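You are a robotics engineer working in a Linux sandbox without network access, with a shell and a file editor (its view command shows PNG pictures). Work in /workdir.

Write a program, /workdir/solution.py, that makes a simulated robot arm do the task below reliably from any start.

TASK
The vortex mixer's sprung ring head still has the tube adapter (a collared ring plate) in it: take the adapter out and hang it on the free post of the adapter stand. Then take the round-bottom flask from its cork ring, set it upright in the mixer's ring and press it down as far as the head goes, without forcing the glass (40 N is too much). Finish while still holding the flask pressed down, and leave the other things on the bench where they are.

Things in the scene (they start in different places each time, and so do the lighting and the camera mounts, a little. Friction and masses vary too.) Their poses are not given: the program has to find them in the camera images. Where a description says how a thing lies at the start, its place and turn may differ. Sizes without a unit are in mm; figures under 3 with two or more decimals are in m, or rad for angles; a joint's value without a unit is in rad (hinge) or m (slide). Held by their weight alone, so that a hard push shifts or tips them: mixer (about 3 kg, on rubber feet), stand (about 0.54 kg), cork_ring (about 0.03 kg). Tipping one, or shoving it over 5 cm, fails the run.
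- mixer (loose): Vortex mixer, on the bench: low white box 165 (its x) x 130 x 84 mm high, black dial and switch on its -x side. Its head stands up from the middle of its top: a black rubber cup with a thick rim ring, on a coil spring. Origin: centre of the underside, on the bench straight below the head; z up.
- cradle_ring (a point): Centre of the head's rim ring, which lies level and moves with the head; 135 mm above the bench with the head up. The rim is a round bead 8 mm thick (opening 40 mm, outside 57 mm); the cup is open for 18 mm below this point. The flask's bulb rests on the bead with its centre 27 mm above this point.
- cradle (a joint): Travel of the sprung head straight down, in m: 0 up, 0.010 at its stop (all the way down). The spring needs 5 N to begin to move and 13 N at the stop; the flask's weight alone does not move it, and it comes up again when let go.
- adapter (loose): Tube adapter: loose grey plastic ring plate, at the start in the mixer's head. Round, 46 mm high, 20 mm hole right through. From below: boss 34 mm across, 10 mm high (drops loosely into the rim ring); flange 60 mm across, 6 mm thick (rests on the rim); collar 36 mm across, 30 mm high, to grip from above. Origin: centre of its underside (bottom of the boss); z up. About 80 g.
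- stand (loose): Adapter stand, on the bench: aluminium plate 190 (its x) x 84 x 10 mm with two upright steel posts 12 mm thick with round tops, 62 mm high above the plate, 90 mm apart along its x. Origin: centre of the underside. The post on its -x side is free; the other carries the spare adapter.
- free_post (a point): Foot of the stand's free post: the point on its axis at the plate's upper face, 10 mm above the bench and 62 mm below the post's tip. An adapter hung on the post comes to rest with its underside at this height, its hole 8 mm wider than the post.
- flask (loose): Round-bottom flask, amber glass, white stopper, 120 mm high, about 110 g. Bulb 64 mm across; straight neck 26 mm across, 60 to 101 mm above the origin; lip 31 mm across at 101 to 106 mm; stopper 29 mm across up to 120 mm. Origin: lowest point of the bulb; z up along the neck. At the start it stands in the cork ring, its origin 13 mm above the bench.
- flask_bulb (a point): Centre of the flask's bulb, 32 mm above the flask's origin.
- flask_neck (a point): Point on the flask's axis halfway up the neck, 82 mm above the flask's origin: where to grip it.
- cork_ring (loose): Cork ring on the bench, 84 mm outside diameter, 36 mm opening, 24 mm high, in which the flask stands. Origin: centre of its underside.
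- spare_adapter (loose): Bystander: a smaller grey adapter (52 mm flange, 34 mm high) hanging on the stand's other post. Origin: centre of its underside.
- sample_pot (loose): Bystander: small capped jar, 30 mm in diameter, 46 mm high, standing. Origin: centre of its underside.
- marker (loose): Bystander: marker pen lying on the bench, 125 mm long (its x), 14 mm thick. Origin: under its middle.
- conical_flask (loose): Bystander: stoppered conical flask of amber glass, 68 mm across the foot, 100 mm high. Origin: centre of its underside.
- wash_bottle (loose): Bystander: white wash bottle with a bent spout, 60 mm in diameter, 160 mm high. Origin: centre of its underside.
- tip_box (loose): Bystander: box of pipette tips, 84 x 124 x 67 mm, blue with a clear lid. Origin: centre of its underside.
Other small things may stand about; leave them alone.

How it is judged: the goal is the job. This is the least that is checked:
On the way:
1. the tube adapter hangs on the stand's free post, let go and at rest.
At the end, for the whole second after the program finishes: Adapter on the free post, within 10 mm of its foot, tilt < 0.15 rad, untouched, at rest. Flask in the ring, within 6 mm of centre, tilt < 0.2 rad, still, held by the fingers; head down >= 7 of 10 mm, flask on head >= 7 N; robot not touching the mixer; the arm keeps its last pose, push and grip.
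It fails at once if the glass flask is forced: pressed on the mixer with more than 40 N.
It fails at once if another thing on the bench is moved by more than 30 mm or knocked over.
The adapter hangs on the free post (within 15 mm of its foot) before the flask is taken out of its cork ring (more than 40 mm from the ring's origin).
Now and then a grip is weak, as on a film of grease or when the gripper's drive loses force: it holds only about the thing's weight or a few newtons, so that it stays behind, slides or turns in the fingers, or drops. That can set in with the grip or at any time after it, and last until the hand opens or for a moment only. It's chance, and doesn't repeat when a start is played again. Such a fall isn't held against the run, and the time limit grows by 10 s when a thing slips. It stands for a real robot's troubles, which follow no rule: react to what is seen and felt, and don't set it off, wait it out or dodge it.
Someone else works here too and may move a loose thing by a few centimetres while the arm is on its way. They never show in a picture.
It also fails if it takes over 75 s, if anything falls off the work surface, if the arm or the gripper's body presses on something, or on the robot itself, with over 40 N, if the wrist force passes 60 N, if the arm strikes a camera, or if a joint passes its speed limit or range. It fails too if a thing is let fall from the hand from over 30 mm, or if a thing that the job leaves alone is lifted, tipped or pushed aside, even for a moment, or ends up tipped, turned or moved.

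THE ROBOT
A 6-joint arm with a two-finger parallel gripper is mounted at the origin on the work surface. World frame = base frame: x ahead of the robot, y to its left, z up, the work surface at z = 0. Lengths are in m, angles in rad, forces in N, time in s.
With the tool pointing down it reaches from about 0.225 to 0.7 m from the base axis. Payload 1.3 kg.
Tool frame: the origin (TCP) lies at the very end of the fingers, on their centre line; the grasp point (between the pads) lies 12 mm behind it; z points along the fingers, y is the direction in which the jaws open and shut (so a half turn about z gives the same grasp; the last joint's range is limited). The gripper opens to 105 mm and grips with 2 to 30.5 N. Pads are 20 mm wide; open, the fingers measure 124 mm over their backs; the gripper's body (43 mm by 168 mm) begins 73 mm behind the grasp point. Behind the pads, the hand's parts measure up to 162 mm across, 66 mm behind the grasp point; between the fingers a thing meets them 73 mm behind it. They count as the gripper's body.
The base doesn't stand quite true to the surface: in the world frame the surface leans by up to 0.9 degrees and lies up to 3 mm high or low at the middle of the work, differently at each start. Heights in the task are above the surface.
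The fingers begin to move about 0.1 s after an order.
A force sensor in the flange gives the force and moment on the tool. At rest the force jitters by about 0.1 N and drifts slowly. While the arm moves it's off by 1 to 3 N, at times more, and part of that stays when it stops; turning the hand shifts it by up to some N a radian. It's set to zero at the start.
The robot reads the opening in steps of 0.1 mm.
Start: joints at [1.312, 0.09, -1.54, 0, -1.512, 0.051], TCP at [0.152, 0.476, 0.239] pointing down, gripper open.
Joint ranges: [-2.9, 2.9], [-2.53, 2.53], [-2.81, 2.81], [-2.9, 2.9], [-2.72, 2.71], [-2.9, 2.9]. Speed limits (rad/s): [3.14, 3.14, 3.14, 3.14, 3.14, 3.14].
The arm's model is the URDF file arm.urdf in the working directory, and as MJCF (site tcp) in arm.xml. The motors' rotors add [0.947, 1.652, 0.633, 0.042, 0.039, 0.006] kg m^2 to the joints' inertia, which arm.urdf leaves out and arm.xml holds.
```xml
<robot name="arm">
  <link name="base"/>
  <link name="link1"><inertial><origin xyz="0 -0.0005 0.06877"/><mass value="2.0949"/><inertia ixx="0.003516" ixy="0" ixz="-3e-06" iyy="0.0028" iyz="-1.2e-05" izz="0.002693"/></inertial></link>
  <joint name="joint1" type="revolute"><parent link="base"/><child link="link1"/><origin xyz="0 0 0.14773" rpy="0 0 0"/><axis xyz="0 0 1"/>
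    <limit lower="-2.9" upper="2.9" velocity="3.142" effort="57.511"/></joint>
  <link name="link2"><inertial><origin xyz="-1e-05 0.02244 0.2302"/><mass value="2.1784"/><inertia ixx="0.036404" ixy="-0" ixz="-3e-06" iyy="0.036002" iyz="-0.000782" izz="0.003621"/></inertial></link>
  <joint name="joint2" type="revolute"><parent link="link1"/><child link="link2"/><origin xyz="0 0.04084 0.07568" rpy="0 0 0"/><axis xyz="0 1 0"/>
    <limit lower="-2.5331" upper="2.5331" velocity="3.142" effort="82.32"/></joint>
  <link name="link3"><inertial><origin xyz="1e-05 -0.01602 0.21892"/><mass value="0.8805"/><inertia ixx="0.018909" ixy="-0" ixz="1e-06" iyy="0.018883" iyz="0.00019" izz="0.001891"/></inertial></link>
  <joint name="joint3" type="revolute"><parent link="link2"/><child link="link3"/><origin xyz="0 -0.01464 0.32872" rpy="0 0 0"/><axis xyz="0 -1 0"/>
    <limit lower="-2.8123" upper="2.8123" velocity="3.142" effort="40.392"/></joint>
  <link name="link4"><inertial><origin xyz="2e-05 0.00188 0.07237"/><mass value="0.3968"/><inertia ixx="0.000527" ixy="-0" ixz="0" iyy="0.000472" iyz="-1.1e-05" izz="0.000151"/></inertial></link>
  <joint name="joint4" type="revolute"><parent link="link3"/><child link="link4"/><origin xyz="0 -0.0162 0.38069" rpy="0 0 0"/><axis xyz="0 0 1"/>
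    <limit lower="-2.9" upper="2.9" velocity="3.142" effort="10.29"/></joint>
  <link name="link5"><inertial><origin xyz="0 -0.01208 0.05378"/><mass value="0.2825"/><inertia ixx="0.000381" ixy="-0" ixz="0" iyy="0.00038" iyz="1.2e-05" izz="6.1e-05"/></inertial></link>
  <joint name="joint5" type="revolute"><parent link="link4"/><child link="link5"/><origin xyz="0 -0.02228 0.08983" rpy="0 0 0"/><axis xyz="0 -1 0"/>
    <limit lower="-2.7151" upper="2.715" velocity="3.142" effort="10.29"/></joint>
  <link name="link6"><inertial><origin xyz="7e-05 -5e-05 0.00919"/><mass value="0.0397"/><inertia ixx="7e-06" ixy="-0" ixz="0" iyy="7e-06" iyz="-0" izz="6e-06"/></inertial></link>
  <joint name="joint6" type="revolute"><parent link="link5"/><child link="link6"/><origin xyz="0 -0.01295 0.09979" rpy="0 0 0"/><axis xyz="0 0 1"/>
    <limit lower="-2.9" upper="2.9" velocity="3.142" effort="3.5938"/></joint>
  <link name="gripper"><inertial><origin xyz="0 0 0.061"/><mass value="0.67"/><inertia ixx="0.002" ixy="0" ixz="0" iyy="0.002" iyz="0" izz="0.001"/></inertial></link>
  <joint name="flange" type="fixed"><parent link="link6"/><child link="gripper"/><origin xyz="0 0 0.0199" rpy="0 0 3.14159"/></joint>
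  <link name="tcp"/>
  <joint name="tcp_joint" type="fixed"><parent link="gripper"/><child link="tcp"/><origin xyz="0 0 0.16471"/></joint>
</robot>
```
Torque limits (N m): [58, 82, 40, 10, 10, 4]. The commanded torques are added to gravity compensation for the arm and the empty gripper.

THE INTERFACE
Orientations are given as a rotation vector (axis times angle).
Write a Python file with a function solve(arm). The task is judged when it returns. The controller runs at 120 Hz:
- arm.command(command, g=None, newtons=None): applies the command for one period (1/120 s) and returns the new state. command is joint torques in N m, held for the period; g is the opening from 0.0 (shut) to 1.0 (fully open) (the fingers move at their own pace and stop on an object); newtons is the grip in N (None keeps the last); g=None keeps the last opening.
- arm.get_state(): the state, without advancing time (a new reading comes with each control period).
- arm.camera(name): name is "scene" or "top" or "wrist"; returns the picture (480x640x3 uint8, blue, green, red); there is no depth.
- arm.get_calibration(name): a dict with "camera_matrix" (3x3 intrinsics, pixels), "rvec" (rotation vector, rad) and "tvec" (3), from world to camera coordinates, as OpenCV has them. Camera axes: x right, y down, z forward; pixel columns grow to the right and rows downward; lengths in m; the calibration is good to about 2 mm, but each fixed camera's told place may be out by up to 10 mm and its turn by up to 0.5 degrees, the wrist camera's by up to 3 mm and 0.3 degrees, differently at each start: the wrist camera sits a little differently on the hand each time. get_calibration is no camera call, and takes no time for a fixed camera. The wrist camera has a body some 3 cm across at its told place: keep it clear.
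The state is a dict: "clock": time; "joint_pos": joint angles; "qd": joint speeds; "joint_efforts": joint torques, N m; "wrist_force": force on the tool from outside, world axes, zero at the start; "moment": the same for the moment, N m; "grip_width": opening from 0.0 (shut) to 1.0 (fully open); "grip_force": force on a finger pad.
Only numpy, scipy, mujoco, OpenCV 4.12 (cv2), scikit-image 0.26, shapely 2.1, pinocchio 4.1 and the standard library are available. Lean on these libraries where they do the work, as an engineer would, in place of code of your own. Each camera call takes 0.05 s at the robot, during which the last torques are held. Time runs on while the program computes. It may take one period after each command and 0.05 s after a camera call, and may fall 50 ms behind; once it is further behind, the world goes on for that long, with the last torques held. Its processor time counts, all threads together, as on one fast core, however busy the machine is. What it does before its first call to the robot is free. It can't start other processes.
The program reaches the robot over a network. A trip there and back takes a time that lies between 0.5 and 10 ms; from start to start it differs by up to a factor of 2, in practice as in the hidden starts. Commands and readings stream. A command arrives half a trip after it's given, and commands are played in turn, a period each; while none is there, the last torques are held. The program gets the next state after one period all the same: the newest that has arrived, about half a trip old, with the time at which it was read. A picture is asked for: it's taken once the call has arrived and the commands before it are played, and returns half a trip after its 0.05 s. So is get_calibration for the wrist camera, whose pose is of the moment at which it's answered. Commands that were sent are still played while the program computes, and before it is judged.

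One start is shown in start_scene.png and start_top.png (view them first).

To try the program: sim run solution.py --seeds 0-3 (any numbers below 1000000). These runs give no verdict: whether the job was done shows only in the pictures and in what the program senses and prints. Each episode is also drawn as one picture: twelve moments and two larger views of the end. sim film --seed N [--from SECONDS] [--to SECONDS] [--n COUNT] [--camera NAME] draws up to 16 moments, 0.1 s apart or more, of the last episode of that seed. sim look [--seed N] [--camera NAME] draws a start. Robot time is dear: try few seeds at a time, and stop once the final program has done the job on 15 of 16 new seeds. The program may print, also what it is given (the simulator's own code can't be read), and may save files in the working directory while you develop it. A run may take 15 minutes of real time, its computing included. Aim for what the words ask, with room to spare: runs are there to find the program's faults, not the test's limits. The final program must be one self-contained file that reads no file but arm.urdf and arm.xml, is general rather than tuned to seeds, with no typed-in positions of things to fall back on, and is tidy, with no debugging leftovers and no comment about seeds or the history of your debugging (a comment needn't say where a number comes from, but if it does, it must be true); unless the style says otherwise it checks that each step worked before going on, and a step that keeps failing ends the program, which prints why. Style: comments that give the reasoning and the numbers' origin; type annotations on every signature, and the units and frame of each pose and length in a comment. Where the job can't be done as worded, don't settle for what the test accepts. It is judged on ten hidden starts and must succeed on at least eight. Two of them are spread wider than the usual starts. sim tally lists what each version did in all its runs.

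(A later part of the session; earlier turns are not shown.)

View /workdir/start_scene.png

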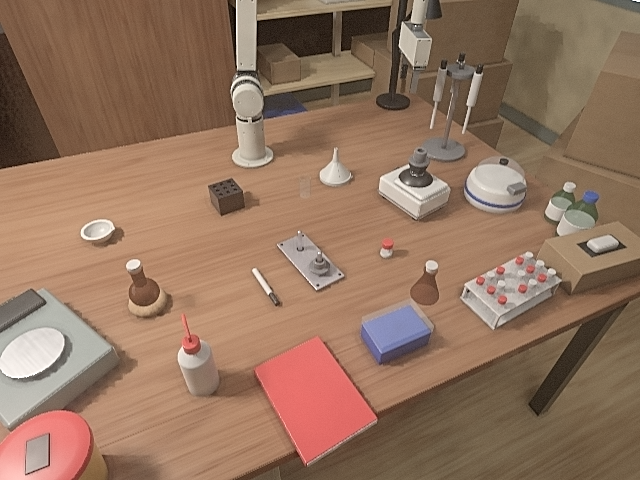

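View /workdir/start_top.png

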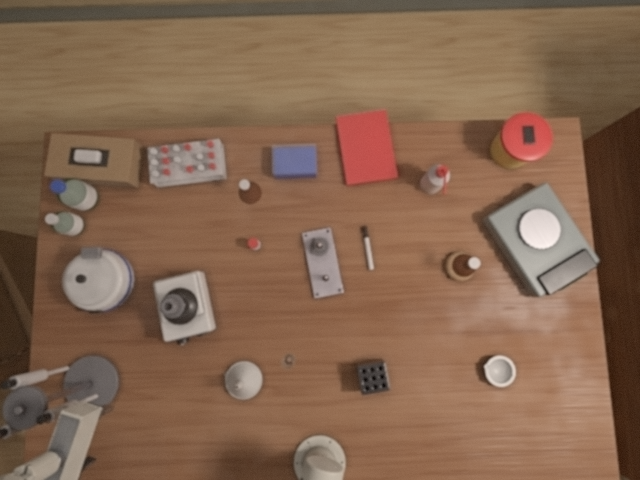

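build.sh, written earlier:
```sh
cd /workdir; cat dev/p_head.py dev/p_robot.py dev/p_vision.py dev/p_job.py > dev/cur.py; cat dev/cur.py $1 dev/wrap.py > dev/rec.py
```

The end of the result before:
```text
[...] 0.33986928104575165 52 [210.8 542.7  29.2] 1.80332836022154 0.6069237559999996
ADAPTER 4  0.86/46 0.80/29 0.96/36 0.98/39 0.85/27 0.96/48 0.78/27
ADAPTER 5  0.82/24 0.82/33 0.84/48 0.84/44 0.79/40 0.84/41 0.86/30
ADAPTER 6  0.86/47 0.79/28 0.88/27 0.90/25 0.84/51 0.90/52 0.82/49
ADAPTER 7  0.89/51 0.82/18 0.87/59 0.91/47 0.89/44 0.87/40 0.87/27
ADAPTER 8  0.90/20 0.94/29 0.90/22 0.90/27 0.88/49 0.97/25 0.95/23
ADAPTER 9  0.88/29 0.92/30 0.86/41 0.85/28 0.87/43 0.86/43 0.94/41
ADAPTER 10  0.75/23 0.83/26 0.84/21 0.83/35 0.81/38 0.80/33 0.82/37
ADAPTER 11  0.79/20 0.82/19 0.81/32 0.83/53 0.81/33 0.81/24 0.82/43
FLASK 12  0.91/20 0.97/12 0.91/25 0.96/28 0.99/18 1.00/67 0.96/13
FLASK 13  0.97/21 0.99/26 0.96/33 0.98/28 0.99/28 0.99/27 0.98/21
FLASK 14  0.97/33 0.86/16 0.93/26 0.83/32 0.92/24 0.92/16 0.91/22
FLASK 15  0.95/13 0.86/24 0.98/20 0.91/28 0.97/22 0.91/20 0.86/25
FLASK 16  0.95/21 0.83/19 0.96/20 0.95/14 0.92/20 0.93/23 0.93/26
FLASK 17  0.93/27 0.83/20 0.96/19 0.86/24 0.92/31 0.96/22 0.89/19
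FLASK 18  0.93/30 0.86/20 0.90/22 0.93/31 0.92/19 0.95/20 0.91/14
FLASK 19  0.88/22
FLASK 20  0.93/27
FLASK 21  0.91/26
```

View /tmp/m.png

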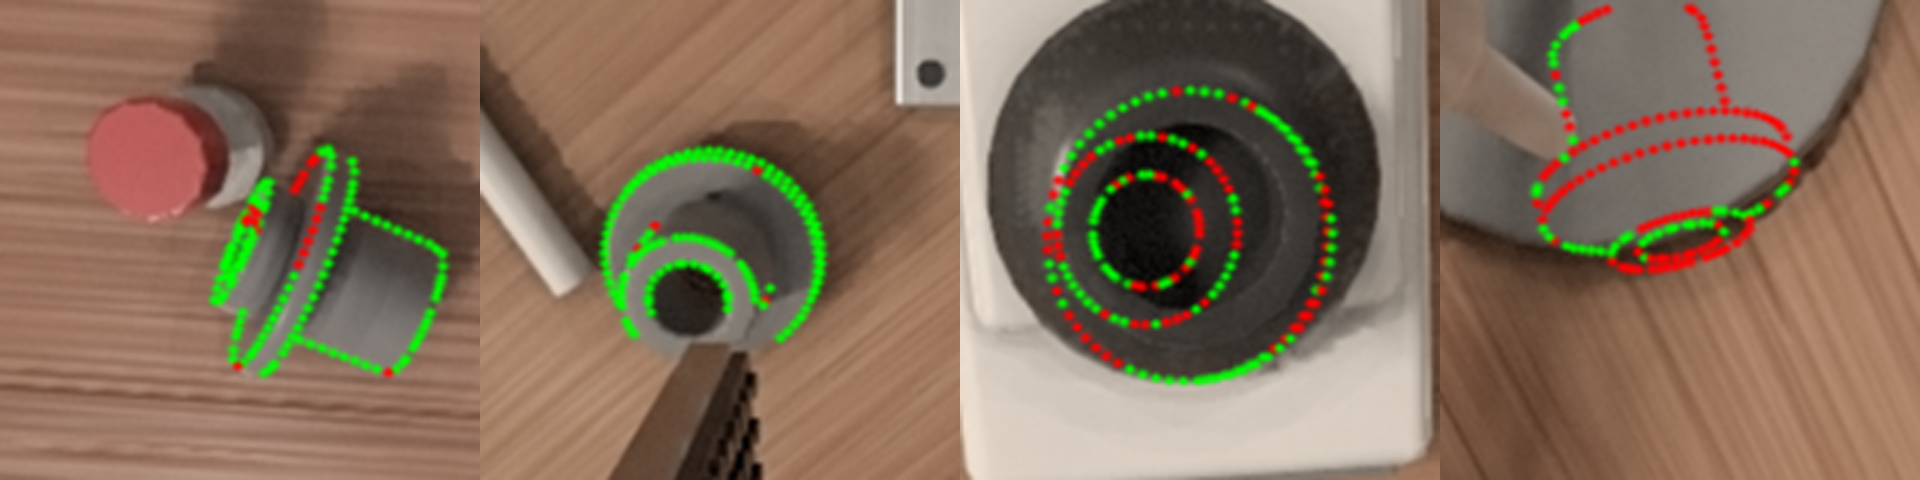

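```bash
cd /workdir; sim run dev/rec.py --seeds 1-2 | grep -v '^[0-9] run'
```

```text
seed 1: ran (50.41 s, 4.78 s of it while the program computed)
  peaks (forces smoothed over 0.04 s; joint_speed as a share of its limit): {'wrist_N': 2.59, 'joint_speed': 0.54}
  printed:
    INJECT {'item': 'adapter', 'kind': 'drop', 'dist': 0.17} t=10.8 [0.492 0.206 0.201]
    11.7 s, move_adapter: the adapter has slipped out of the fingers
    19.4 s, move_adapter: the adapter is not to be seen where it was
    29.3 s, move_adapter: the adapter is not to be seen where it was
    38.9 s, move_adapter: the adapter is not to be seen where it was
    48.4 s, move_adapter: the adapter is not to be seen where it was
    Giving up: move_adapter failed 5 times.
    saved data/r221693315.pkl
seed 2: ran (66.57 s, 3.48 s of it while the program computed)
  peaks (forces smoothed over 0.04 s; joint_speed as a share of its limit): {'wrist_N': 19.61, 'joint_speed': 0.54}
  printed:
    INJECT {'item': 'adapter', 'kind': 'drop', 'dist': 0.17} t=11.3 [ 0.496 -0.186  0.202]
    12.3 s, move_adapter: the adapter has slipped out of the fingers
    INJECT {'item': 'flask', 'kind': 'weak', 'press': 3} t=53.8 [ 0.583 -0.039  0.195]
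    58.0 s, move_flask: the press is not right: 13.8 N, 18.2 mm of travel, 0.3 mm off centre, tilt 0.05 rad
    Pressed: 20.1 N, 10.7 mm of travel, 0.8 mm off centre, tilt 0.00 rad.
    65.2 s: adapter hung up, flask held down in the mixer's head.
    saved data/r221750371.pkl
seed 1 drawn, picture: /workdir/pics/film_19_1.png
seed 2 drawn, picture: /workdir/pics/film_19_2.png
```

```bash
cd /workdir; python dev/show.py data/r221693315.pkl 8 13 | awk '$1>=7 && $1<14'; cp /tmp/m.png /tmp/m0.png; python dev/show.py data/r221750371.pkl 8 23 | awk '$1>=7'
```

View /tmp/m0.png

View /tmp/m.png

```text
7 t=9.6 ADAPTER sup 0.87 [436.1 367.7 147.7] d [ 0.1 -0.3 -0.1] axis [15.9  8.9] tool [-0.4  0.3 20.4] 
9 t=15.5 ADAPTER sup 0.88 [535.4 178.5  24.7] d [ 0.6 -2.4 -9.1] axis [-321.  -880.4] tool [ 55.3  -2.7 185.3] 
9 t=15.5 ADAPTER sup 0.88 [535.5 178.5  24.6] d [-0.7 -0.9 -9.2] axis [-330.  -875.2] tool [ 55.4  -2.7 185.4] 
9 t=15.5 ADAPTER sup 0.48 [538.8 140.3  30.5] d [-1.8  0.  -3.3] axis [-454.8  796.7] tool [ 46.6  34.6 179.5] 
9 t=15.5 ADAPTER sup 0.33 [528.2 161.   28.7] d [ 1.2 -2.3 -5.1] axis [198.9 918.3] tool [ 43.   11.7 181.2] 
9 t=15.5 ADAPTER sup 0.34 [543.4 165.1  35.6] d [-0.3 -0.4  1.8] axis [-255.2  900.3] tool [ 58.7  12.5 174.4] 
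10 t=19.4 ADAPTER sup 0.33 [535.  177.6  28. ] d [-0.5 -0.9  3.4] axis [-320.7 -886.2] tool [-33.4  -0.1  42.2] 
10 t=19.4 ADAPTER sup 0.57 [537.9 187.5  30.8] d [-1.7 -4.6  6.2] axis [-304.4 -852.4] tool [-43.7   0.7  45.1] 
10 t=19.4 ADAPTER sup 0.46 [537.2 198.2  24. ] d [ 3.9  1.2 -0.6] axis [-168.9 -918.3] tool [-48.7   5.1  55.8] 
10 t=19.4 ADAPTER sup 0.41 [545.8 192.6  24.6] d [-3.8  2.3  0. ] axis [-482.5 -805.4] tool [-47.1  -4.9  54.2] 
10 t=19.4 ADAPTER sup 0.40 [528.3 196.4  24.2] d [ 0.1  2.1 -0.4] axis [ 132.1 -916.2] tool [-44.6  12.8  53.3] 
10 t=19.4 ADAPTER sup 0.31 [525.1 216.2  26.1] d [3.7 5.9 1.5] axis [ 723.4 -561.1] tool [-60.5  22.8  60.4] 
12 t=25.4 ADAPTER sup 0.88 [535.4 178.5  24.3] d [ 0.6 -2.4 -9.6] axis [-320.7 -881.2] tool [ 55.4  -2.6 185.7] 
12 t=25.4 ADAPTER sup 0.93 [535.5 178.5  24.6] d [-0.7 -0.9 -9.2] axis [-332.9 -875.4] tool [ 55.4  -2.7 185.4] 
12 t=25.4 ADAPTER sup 0.49 [539.5 140.7  29.8] d [-1.1  0.4 -4. ] axis [-503.6  786.5] tool [ 47.4  34.5 180.1] 
12 t=25.4 ADAPTER sup 0.36 [528.1 160.9  28.6] d [ 3.3 -2.4 -5.2] axis [201.3 916.6] tool [ 42.9  11.8 181.3] 
12 t=25.4 ADAPTER sup 0.38 [531.7 159.9  31.9] d [ 0.8 -0.7 -1.9] axis [ 48.8 939.2] tool [ 45.9  13.8 178. ] 
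13 t=29.2 ADAPTER sup 0.34 [535.7 178.8  27.9] d [0.3 0.3 3.4] axis [-342.4 -868.9] tool [-34.6  -0.2  43. ] 
13 t=29.2 ADAPTER sup 0.58 [537.7 187.6  30.5] d [-1.8 -3.1  5.9] axis [-298.4 -857.5] tool [-43.6   1.1  45.3] 
13 t=29.2 ADAPTER sup 0.60 [537.4 187.9  30.3] d [ 5.6 -7.8  5.7] axis [-282.1 -865.3] tool [-43.6   1.4  45.5] 
13 t=29.2 ADAPTER sup 0.40 [552.5 192.   19.3] d [ 1.5  8.5 -5.3] axis [-504.8 -784.1] tool [-46.1 -11.2  59.7] 
13 t=29.2 ADAPTER sup 0.43 [524.9 193.5  25.6] d [ 0.8 -2.2  1. ] axis [  84.9 -940.3] tool [-41.9  15.2  50. ] 
13 t=29.2 ADAPTER sup 0.37 [520.6 207.5  23. ] d [ 2.   4.2 -1.6] axis [ 749.3 -569. ] tool [-50.6  24.2  58. ] 
7 t=9.9 ADAPTER sup 0.86 [583.3 -38.8 144.4] d [-0.2  0.2  0.2] axis [ 2.5 -9.4] tool [-1.3 -0.2 22.1] 
9 t=18.6 ADAPTER sup 0.89 [ 293.9 -311.3   23.3] d [-0.3  2.3 -9.3] axis [ 772.3 -534. ] tool [  9.7  16.1 186.7] 
9 t=18.6 ADAPTER sup 0.89 [ 294.1 -311.2   23.2] d [-4.7 -2.9 -9.4] axis [ 767.3 -542.2] tool [  9.7  15.9 186.8] 
9 t=18.6 ADAPTER sup 0.39 [ 301.4 -305.5   37.7] d [4.2 2.8 5.1] axis [ 863.6 -402.3] tool [ 10.9   6.7 172.3] 
9 t=18.6 ADAPTER sup 0.33 [ 341.6 -325.4   33. ] d [ 0.2 -0.6  0.4] axis [-889.   225.8] tool [ 53.6  -7.2 177. ] 
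9 t=18.6 ADAPTER sup 0.33 [ 355.2 -362.1   30.2] d [ 0.7  0.7 -2.4] axis [638.4 682.4] tool [ 89.    9.5 179.8] 
10 t=21.0 ADAPTER sup 0.77 [ 291.9 -308.7   24.6] d [-2.2  2.4  1.4] axis [ 772.  -547.5] tool [-35.9  -0.9  46.3] 
11 t=22.0 ADAPTER sup 0.73 [ 292.7 -309.9   26.6] d [ 0.8 -1.1  2. ] axis [ 772.5 -529.7] tool [-32.2   0.5  -6.3] 
11 t=22.0 ADAPTER sup 0.73 [ 292.7 -309.9   26.6] d [ 0.8 -1.1  2. ] axis [ 772.5 -529.7] tool [-32.2   0.5  -6.3] 
11 t=22.0 ADAPTER sup 0.46 [ 313.8 -302.3   28.9] d [ 3.  -3.6  4.3] axis [-245.9 -906.8] tool [-22.1 -17.8 -14.7] 
11 t=22.0 ADAPTER sup 0.38 [ 276.  -318.2   19.9] d [-6.4  3.9 -4.7] axis [799.8 515.4] tool [-36.6  17.    3.9] 
11 t=22.0 ADAPTER sup 0.36 [ 284.5 -335.    26.5] d [ 8.4 -8.   1.9] axis [572.5 762.3] tool [-25.4  25.8 -10.1] 
11 t=22.0 ADAPTER sup 0.42 [ 302.2 -337.5   22.4] d [-1.6  1.9 -2.2] axis [941.6  83.8] tool [ -9.6  17.6 -14.5] 
12 t=24.0 ADAPTER sup 0.99 [ 293.6 -309.5   46.6] d [ 0.5 -0.   0.7] axis [ 761.8 -538.4] tool [-32.1  -0.3  -7.1] 
13 t=26.4 ADAPTER sup 0.91 [529.9 -86.2 317.6] d [0.2 0.6 1. ] axis [737.  656.9] tool [-31.6  -0.4  -7.6] 
13 t=26.4 MIXER sup 1.00 [583.8 -38.5  -5.8] d [ 0.1  0.  -0.3] axis [0. 0.] tool [ 40.4  -0.  315.9] 
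14 t=29.4 ADAPTER sup 0.93 [584.3 -38.2 157.7] d [ 0.3  0.6 -0.3] axis [-0.9 -1.4] tool [-32.2  -0.4  -6.2] 
15 t=34.7 MIXER sup 1.00 [583.8 -38.6  -5.2] d [-0.  -0.   0.6] axis [0. 0.] tool [ 40.2   0.5 274.3] 
15 t=34.7 ADAPTER sup 0.89 [583.5 -40.2 127.5] d [-0.3 -1.6  3.6] axis [-12.    0.2] tool [ 39.9   2.1 141.7] 
16 t=35.6 ADAPTER sup 0.86 [583.6 -40.  126.2] d [ 0.2  0.2 -1.3] axis [-22.8  -7.4] tool [ 0.4 -0.1 67.3] 
17 t=36.5 ADAPTER sup 0.83 [582.2 -40.  125.7] d [-1.4 -0.  -0.6] axis [-1.8 -9. ] tool [-1.2  0.  21.8] 
18 t=37.4 ADAPTER sup 0.87 [582.2 -39.9 144.5] d [-0.1  0.1  0.1] axis [ 4.3 -2. ] tool [-1.3 -0.1 21.8] 
19 t=39.4 ADAPTER sup 0.87 [ 377.9 -354.5  180.2] d [-0.3 -0.   0.2] axis [11.9  4.9] tool [-1.6 -0.2 21.6] 
19 t=39.4 STAND sup 1.00 [ 432.  -370.9   -7.4] d [-9.  -1.9 -7.4] axis [0. 0.] tool [ 38.2  37.6 209.8] 
20 t=40.3 ADAPTER sup 0.86 [ 397.5 -341.3   79.9] d [-0.5 -0.1  0.1] axis [14.6  5.3] tool [-1.9 -0.2 21.7] 
20 t=40.3 STAND sup 1.00 [ 431.6 -370.9   -8. ] d [-0.4  0.  -0.6] axis [0. 0.] tool [ 14.7  41.3 109.9] 
21 t=42.1 ADAPTER sup 0.79 [ 397.4 -341.4    2.7] d [-0.6 -0.2 -0.2] axis [9.7 5.3] tool [-2.2 -0.2 21.9] 
21 t=42.1 STAND sup 1.00 [ 431.5 -371.    -7.8] d [-0.1 -0.   0.2] axis [0. 0.] tool [15.7 41.1 32.8] 
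22 t=43.5 STAND sup 1.00 [ 431.8 -371.    -7.8] d [ 0.3 -0.1  0. ] axis [0. 0.] tool [ 13.7  41.1 122.5] 
22 t=43.5 ADAPTER sup 0.82 [ 399.  -340.7    3. ] d [0.9 0.6 0.8] axis [-16.2  -4.7] tool [ -2.4  -0.5 111.3] 
23 t=46.9 FLASK sup 0.92 [555.8 374.6  13.3] d [-1.2 -1.4  0.3] axis [ 1.5 -3.8] tool [ 28.7  -3.3 219.7] 
24 t=47.7 FLASK sup 0.97 [555.7 374.5  12.5] d [-0.1 -0.1 -0.8] axis [-4.7 -9.9] tool [  0.3  -0.1 140.8] 
25 t=49.0 FLASK sup 0.96 [555.7 374.7  13.5] d [0.  0.2 1. ] axis [ -5.5 -12.2] tool [ 0.9 -0.2 69.2] 
26 t=49.8 FLASK sup 0.95 [556.  375.   32.5] d [-0.1  0.3  0.2] axis [ -4.9 -13.7] tool [ 1.1 -0.2 69. ] 
27 t=52.3 FLASK sup 0.88 [554.3 -36.2 179.8] d [ 0.2  0.2 -0.1] axis [-6.4 -1.4] tool [ 1.1 -0.3 69.2] 
27 t=52.3 MIXER sup 1.00 [583.7 -38.5  -4.9] d [-0.1  0.   0.2] axis [0. 0.] tool [ 32.5   0.2 253.7] 
28 t=52.9 FLASK sup 0.97 [583.9 -38.3 144.4] d [ 0.5  0.  -0.6] axis [-9.4  0.2] tool [ 1.5 -0.2 69.7] 
28 t=52.9 MIXER sup 1.00 [583.4 -38.4  -4.5] d [-0.2  0.1  0.4] axis [0. 0.] tool [  2.9  -0.  218.6] 
29 t=56.3 FLASK sup 0.80 [581.6 -38.3 116. ] d [-1.6  0.2  6.7] axis [49.  -1.6] tool [-0.5 -0.3 62.7] 
29 t=56.3 MIXER sup 1.00 [583.4 -38.3  -4.3] d [-0.   0.1  0.3] axis [0. 0.] tool [  3.3  -0.4 182.9] 
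30 t=59.1 MIXER sup 0.87 [583.6 -38.7  -6.1] d [ 0.2 -0.4 -1.8] axis [0. 0.] tool [ 40.2   0.5 351.5] 
30 t=59.1 MIXER sup 0.87 [583.6 -38.7  -6.1] d [ 0.2 -0.4 -1.8] axis [0. 0.] tool [ 40.2   0.5 351.5] 
30 t=59.1 FLASK sup 0.91 [583.2 -39.2 127.7] d [-0.4 -0.5  3.7] axis [  2.6 -16.5] tool [ 39.8   1.  217.8] 
31 t=60.0 FLASK sup 0.91 [583.7 -38.6 125.8] d [ 0.5  0.6 -1.9] axis [-16.1 -21.5] tool [  0.5  -0.4 142.2] 
32 t=61.3 FLASK sup 0.93 [583.5 -38.3 126.7] d [-0.2  0.3  0.9] axis [-17.3 -25.9] tool [ 1.1 -0.9 69.3] 
33 t=62.2 FLASK sup 0.90 [584.1 -38.4 146.1] d [0.4 0.7 0.6] axis [-18.6 -18.2] tool [ 1.5 -0.7 68.7] 
34 t=65.1 FLASK sup 0.92 [583.8 -38.4 117.5] d [1.2 0.9 1. ] axis [-6.  -4.1] tool [ 2.3 -1.2 68.2] 
34 t=65.1 MIXER sup 1.00 [583.4 -38.3  -4.3] d [-0.2  0.3  1.7] axis [0. 0.] tool [  4.6  -1.5 190. ]
```

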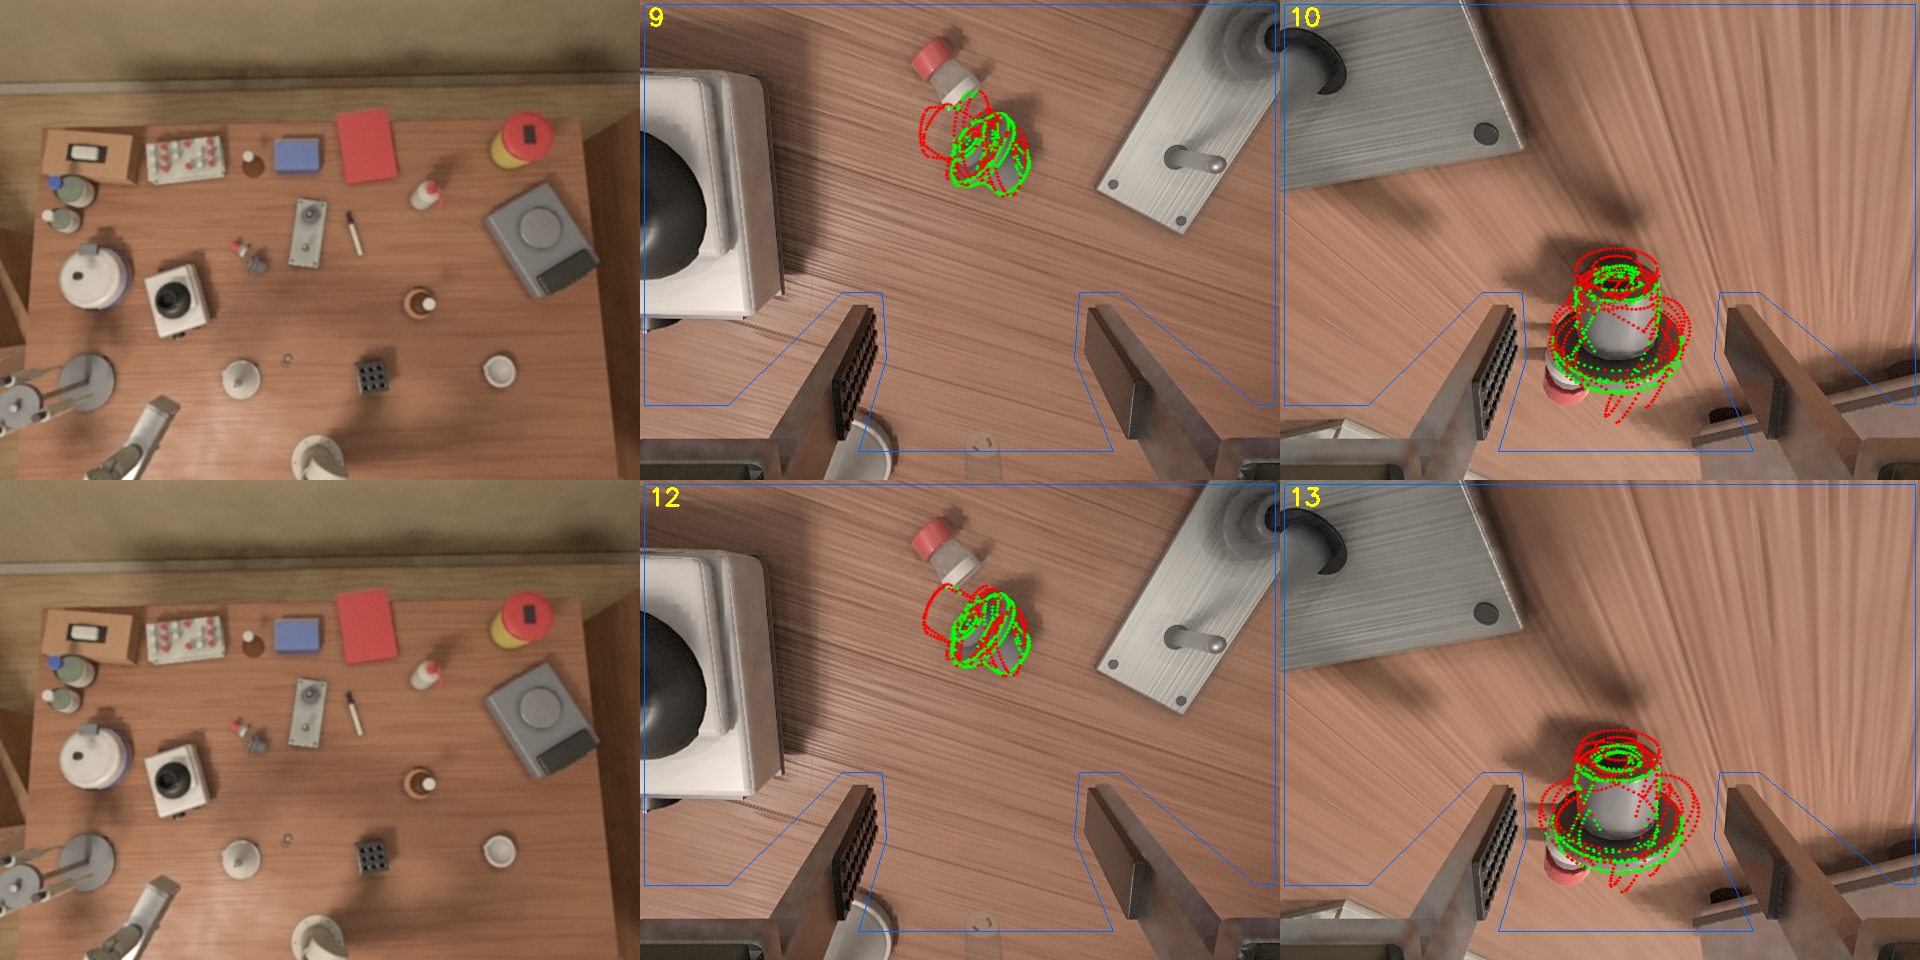

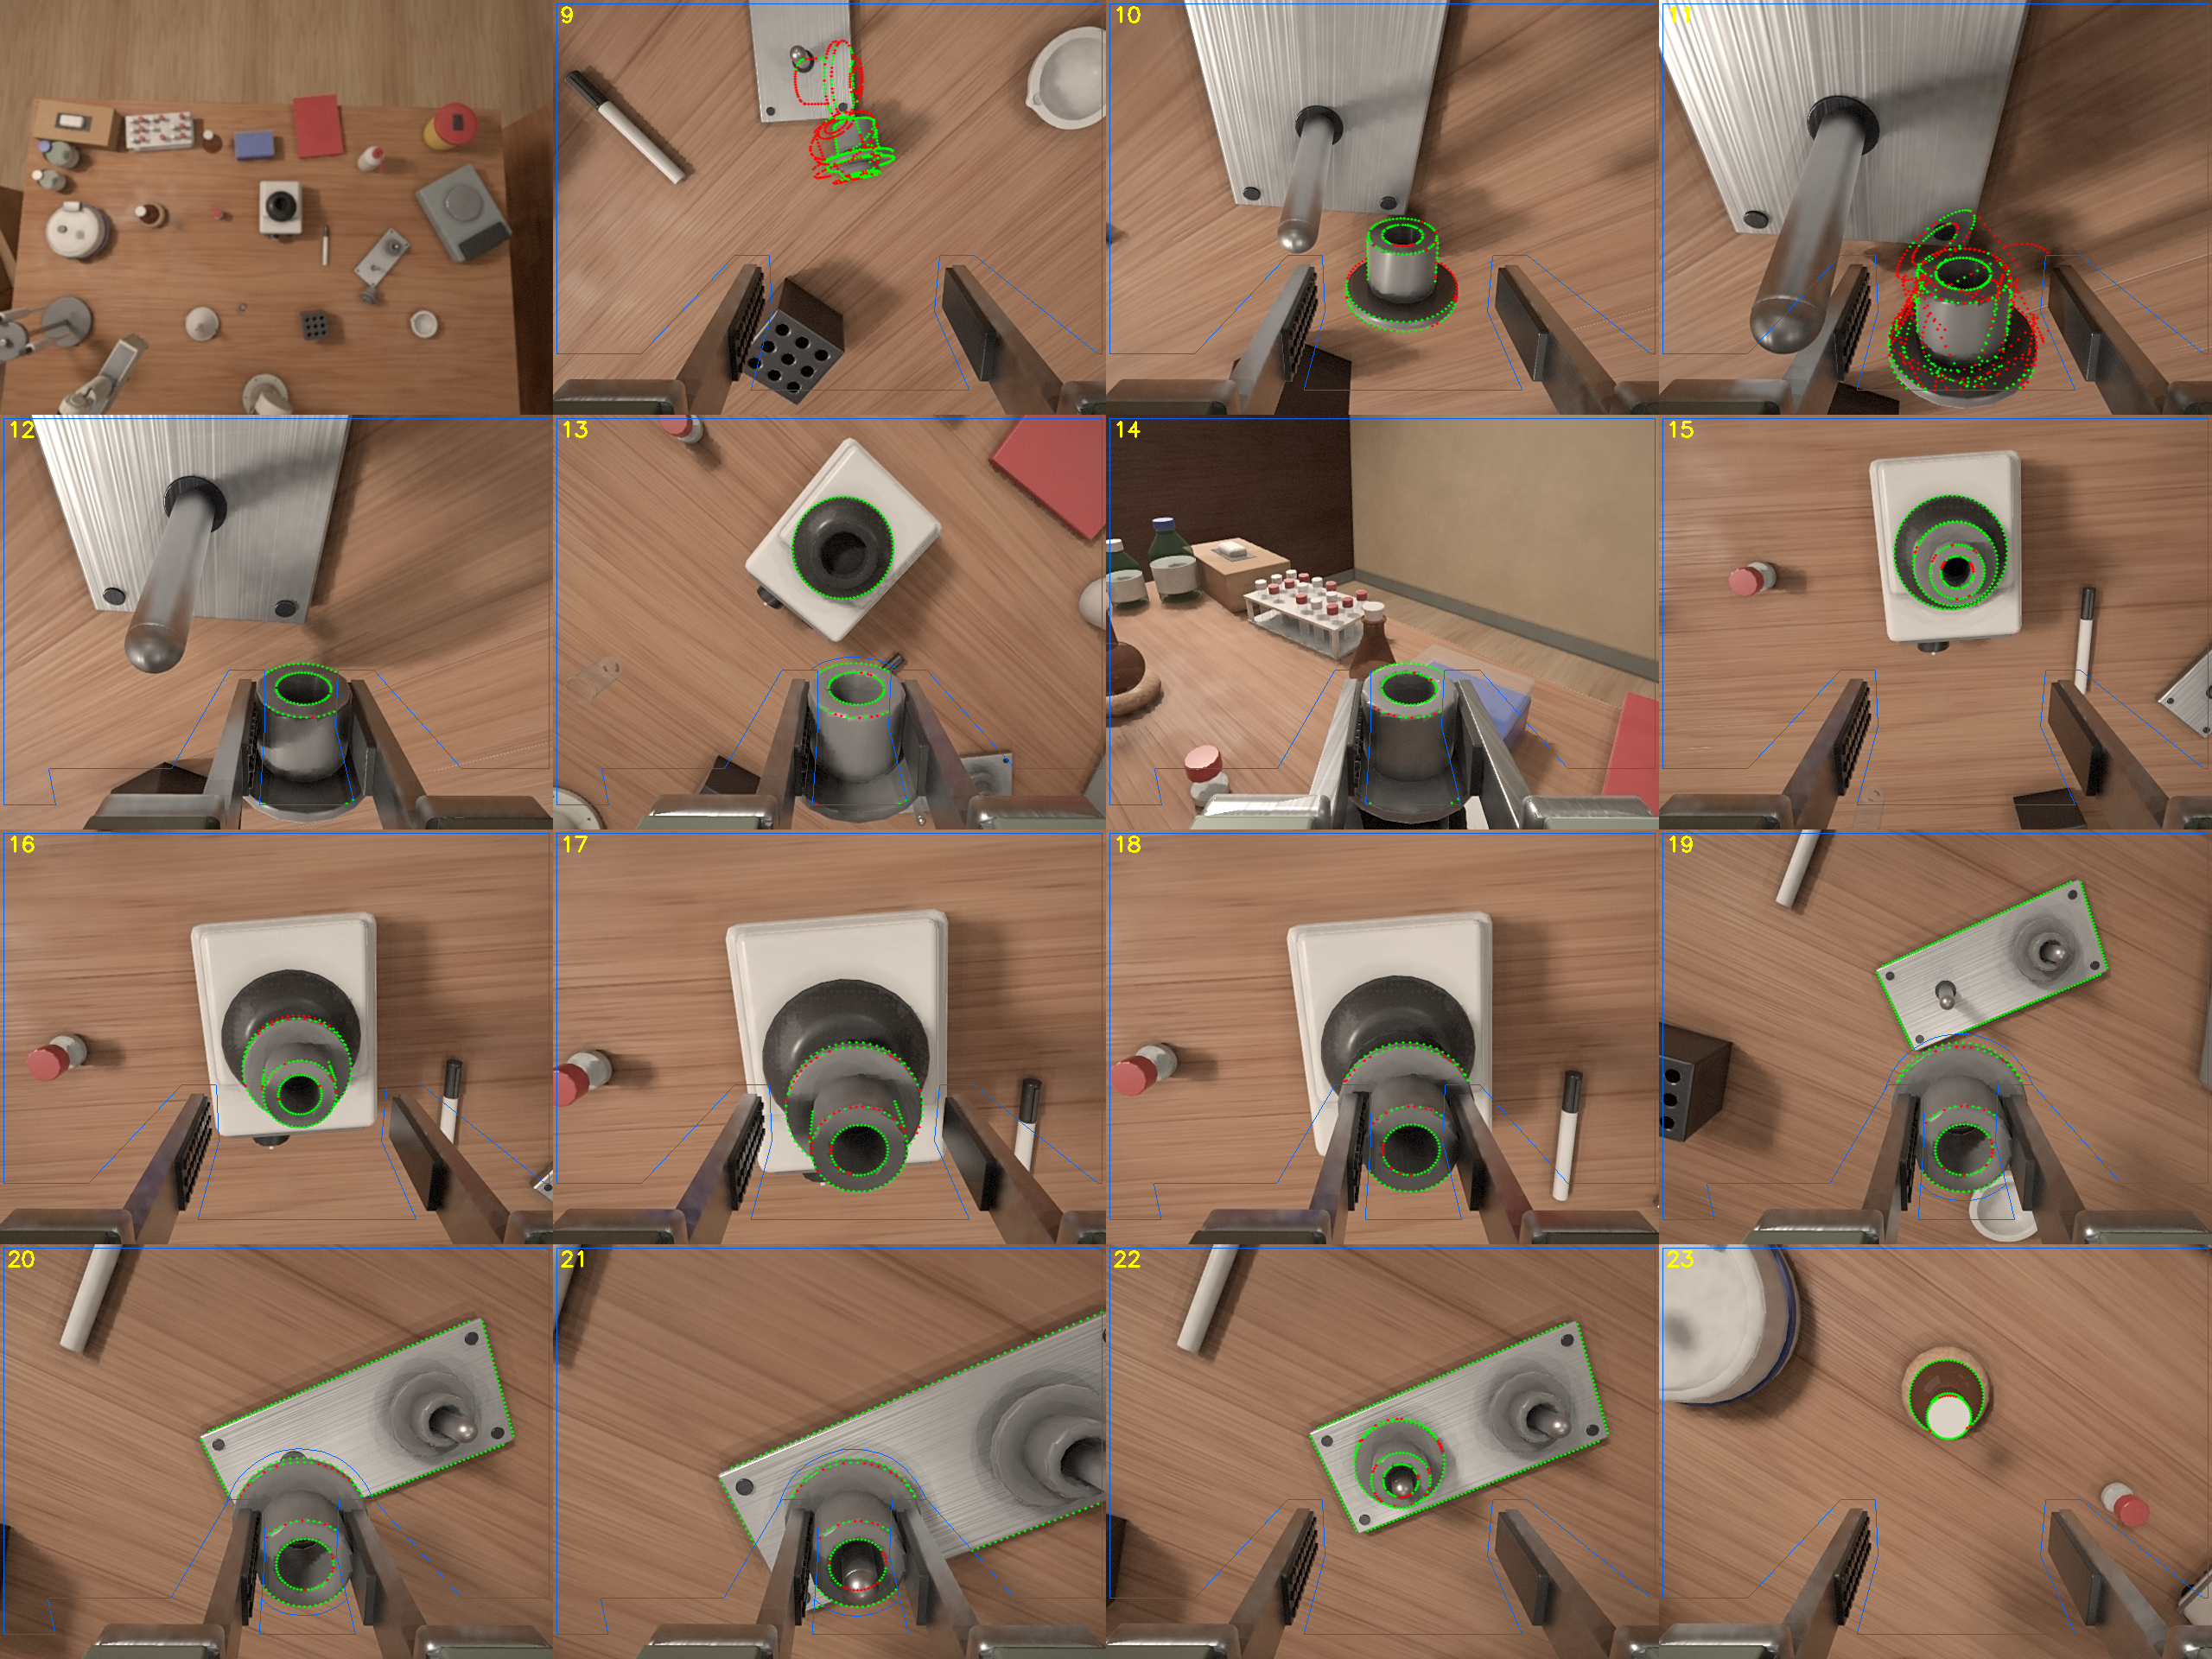

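```bash
cd /workdir; cat > /tmp/a.py <<'E'
import sys,pickle,glob,time; sys.path.insert(0,'dev')
from show import *
ims=[]
for fn,i in (('r221693315',10),('r221750371',11)):
    R=pickle.load(open(f'data/{fn}.pkl','rb')); v=getview(R,i); v.mask_hand(.075)
    f=max((f for f in R['fits'] if f['v'][-1]==i),key=lambda f:f['support']); p=Pose(*f['pose'])
    r=fit([v],ADAPTER,p,LOOSE_DOUBT); print(r.support,r.pose.p*1e3)
    c=v.project(r.pose.along(.025)).astype(int); cr=lambda im:cv2.resize(cv2.getRectSubPix(im,(240,240),tuple(c.tolist())),None,fx=2.5,fy=2.5,interpolation=cv2.INTER_CUBIC)
    ims+=[cr(v.image),cr(draw(v,ADAPTER,r.pose)),cr(v.image*v.pale[...,None])]
sheet(ims,w=3)
E
python /tmp/a.py
```

View /tmp/m.png

```text
0.5956284153005464 [537.9 186.2  31.7]
0.7647058823529411 [ 292.7 -310.    26.8]
```

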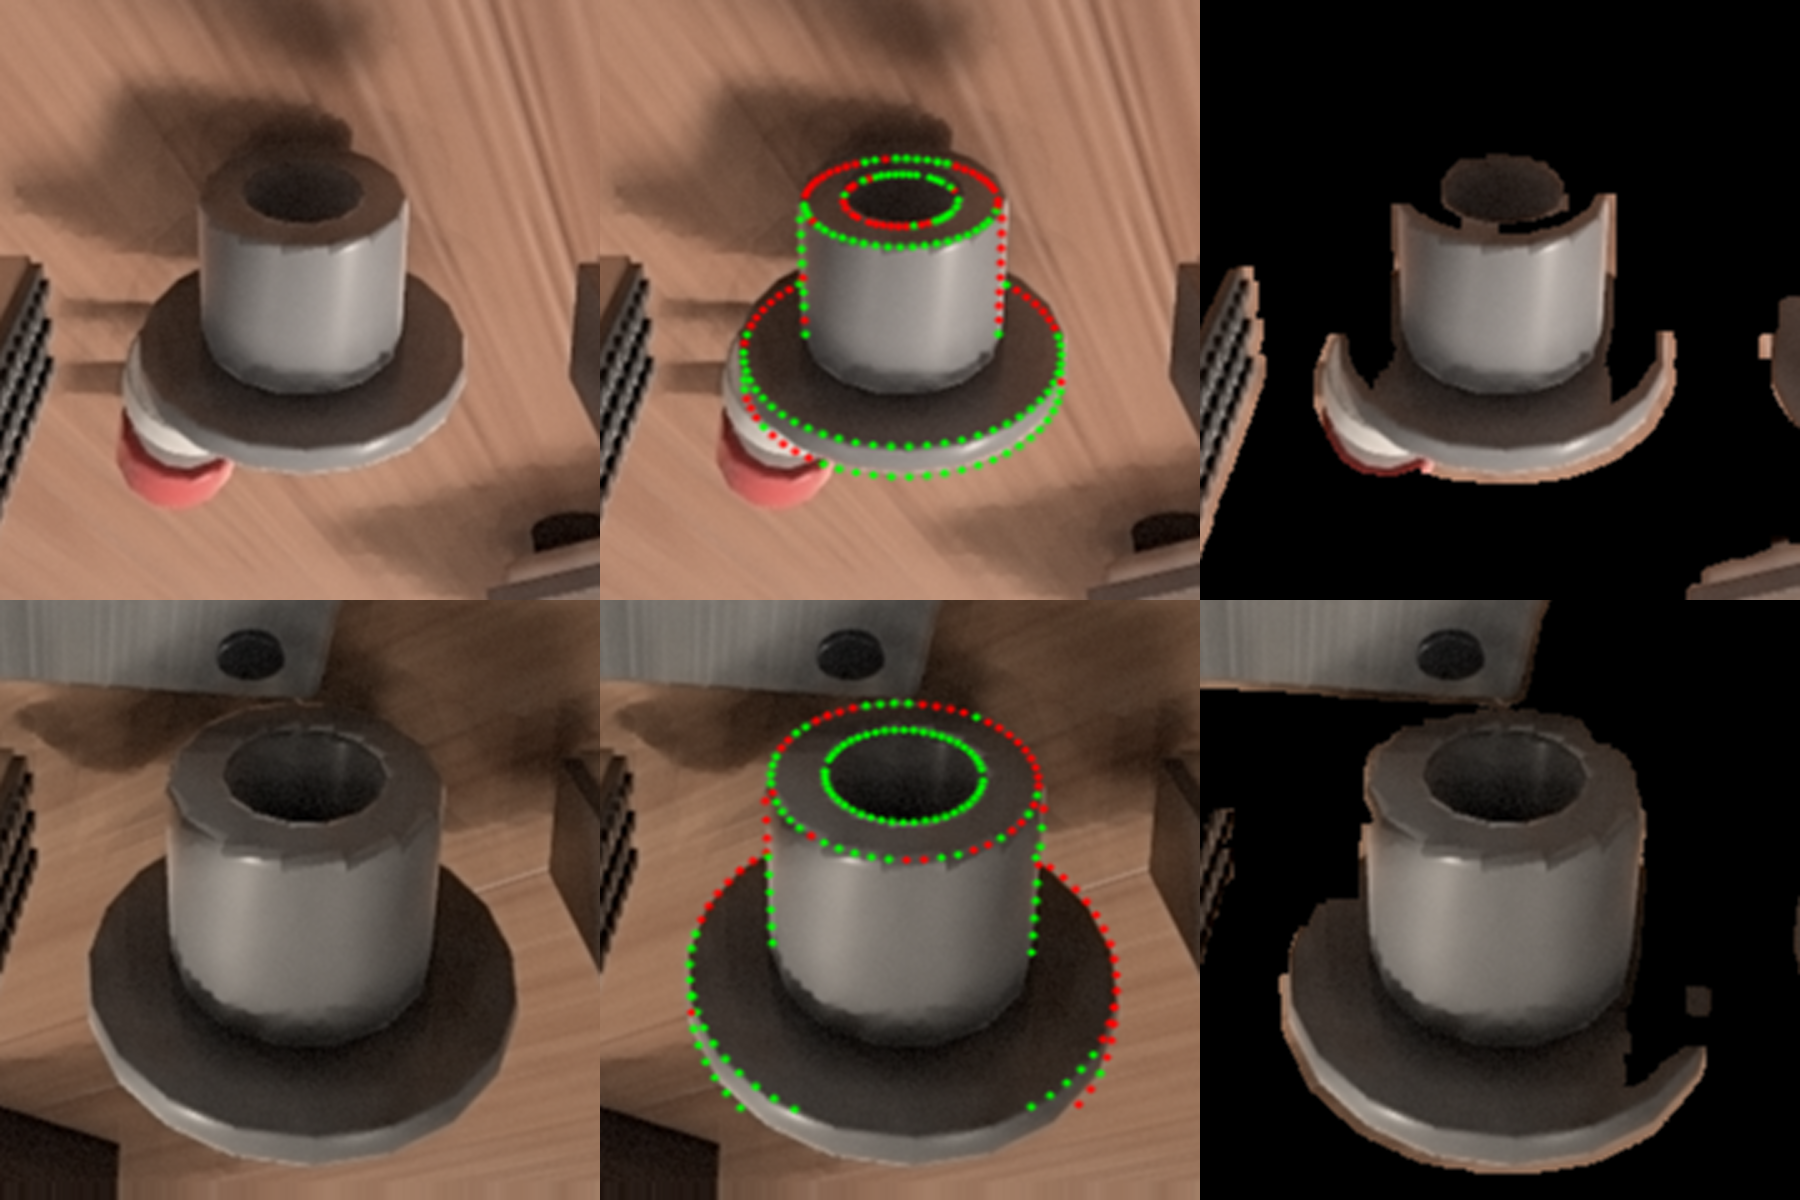

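```bash
cd /workdir; PYTHONPATH=dev python - <<'E'
from ed import *
between(V,"        self.pale = ","        self.clear = np.zeros(",'''        self.wood_light = float(np.median(self.light[self.bench]))
        # Grey, white or dark, and 3 pixels around. Grey that faces the bench is dark and warm.
        not_wood = (self.warmth < 0.75 * self.wood_warmth) | (self.light < self.wood_light - 0.55)
        self.not_wood = cv2.dilate(not_wood.astype(np.uint8), np.ones((7, 7)))
''')
s=open(V).read()
s=s.replace("view.pale","view.not_wood").replace("pale: Array) -> Array:","not_wood: Array) -> Array:").replace("evidence * pale","evidence * not_wood").replace("amber edges count where nothing is `pale`, which rules out the wood's grain.","amber edges count on wood's colours, which rules out the grain for the others.")
s=s.replace("light = view.light - np.median(view.light[view.bench])","light = view.light - view.wood_light")
open(V,'w').write(s)
E
sh dev/build.sh dev/inj.py; python /tmp/a.py; echo '[{"item":"flask","kind":"drop","dist":0.12}]' > dev/inj.json; sim run dev/rec.py --seeds 7-9 | grep -v '^[0-9] run'
```

```text
0.8858695652173914 [536.8 181.9  31.6]
seed 7: ran (59.6 s, 3.16 s of it while the program computed)
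  peaks (forces smoothed over 0.04 s; joint_speed as a share of its limit): {'wrist_N': 19.51, 'joint_speed': 0.54}
  printed:
    INJECT {'item': 'flask', 'kind': 'drop', 'dist': 0.12} t=25.4 [0.522 0.221 0.249]
    26.8 s, move_flask: the flask has slipped out of the fingers
    42.3 s, move_flask: the flask is not to be seen where it was
    Pressed: 20.4 N, 10.7 mm of travel, 0.4 mm off centre, tilt 0.00 rad.
    58.2 s: adapter hung up, flask held down in the mixer's head.
    saved data/r221964680.pkl
seed 8: ran (48.74 s, 4.07 s of it while the program computed)
  peaks (forces smoothed over 0.04 s; joint_speed as a share of its limit): {'wrist_N': 19.41, 'joint_speed': 0.54}
  printed:
    INJECT {'item': 'flask', 'kind': 'drop', 'dist': 0.12} t=23.0 [ 0.514 -0.277  0.248]
    24.1 s, move_flask: the flask has slipped out of the fingers
    33.9 s, move_flask: the flask is not to be seen where it was
    Pressed: 19.5 N, 10.4 mm of travel, 0.9 mm off centre, tilt 0.00 rad.
    47.4 s: adapter hung up, flask held down in the mixer's head.
    saved data/r221951538.pkl
seed 9: ran (50.68 s, 3.05 s of it while the program computed)
  peaks (forces smoothed over 0.04 s; joint_speed as a share of its limit): {'wrist_N': 26.22, 'joint_speed': 0.55}
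  printed:
    INJECT {'item': 'flask', 'kind': 'drop', 'dist': 0.12} t=23.6 [0.57  0.1   0.249]
    24.5 s, move_flask: the flask has slipped out of the fingers
    42.0 s, move_flask: the press is not right: 14.6 N, 4.4 mm of travel, 1.4 mm off centre, tilt 0.05 rad
    Pressed: 20.9 N, 10.6 mm of travel, 0.3 mm off centre, tilt 0.00 rad.
    49.4 s: adapter hung up, flask held down in the mixer's head.
    saved data/r221962631.pkl
seed 7 drawn, picture: /workdir/pics/film_22_7.png
seed 8 drawn, picture: /workdir/pics/film_22_8.png
seed 9 drawn, picture: /workdir/pics/film_22_9.png
Traceback (most recent call last):
  File "/tmp/a.py", line 9, in <module>
    ims+=[cr(v.image),cr(draw(v,ADAPTER,r.pose)),cr(v.image*v.pale[...,None])]
                                                            ^^^^^^
AttributeError: 'View' object has no attribute 'pale'
```

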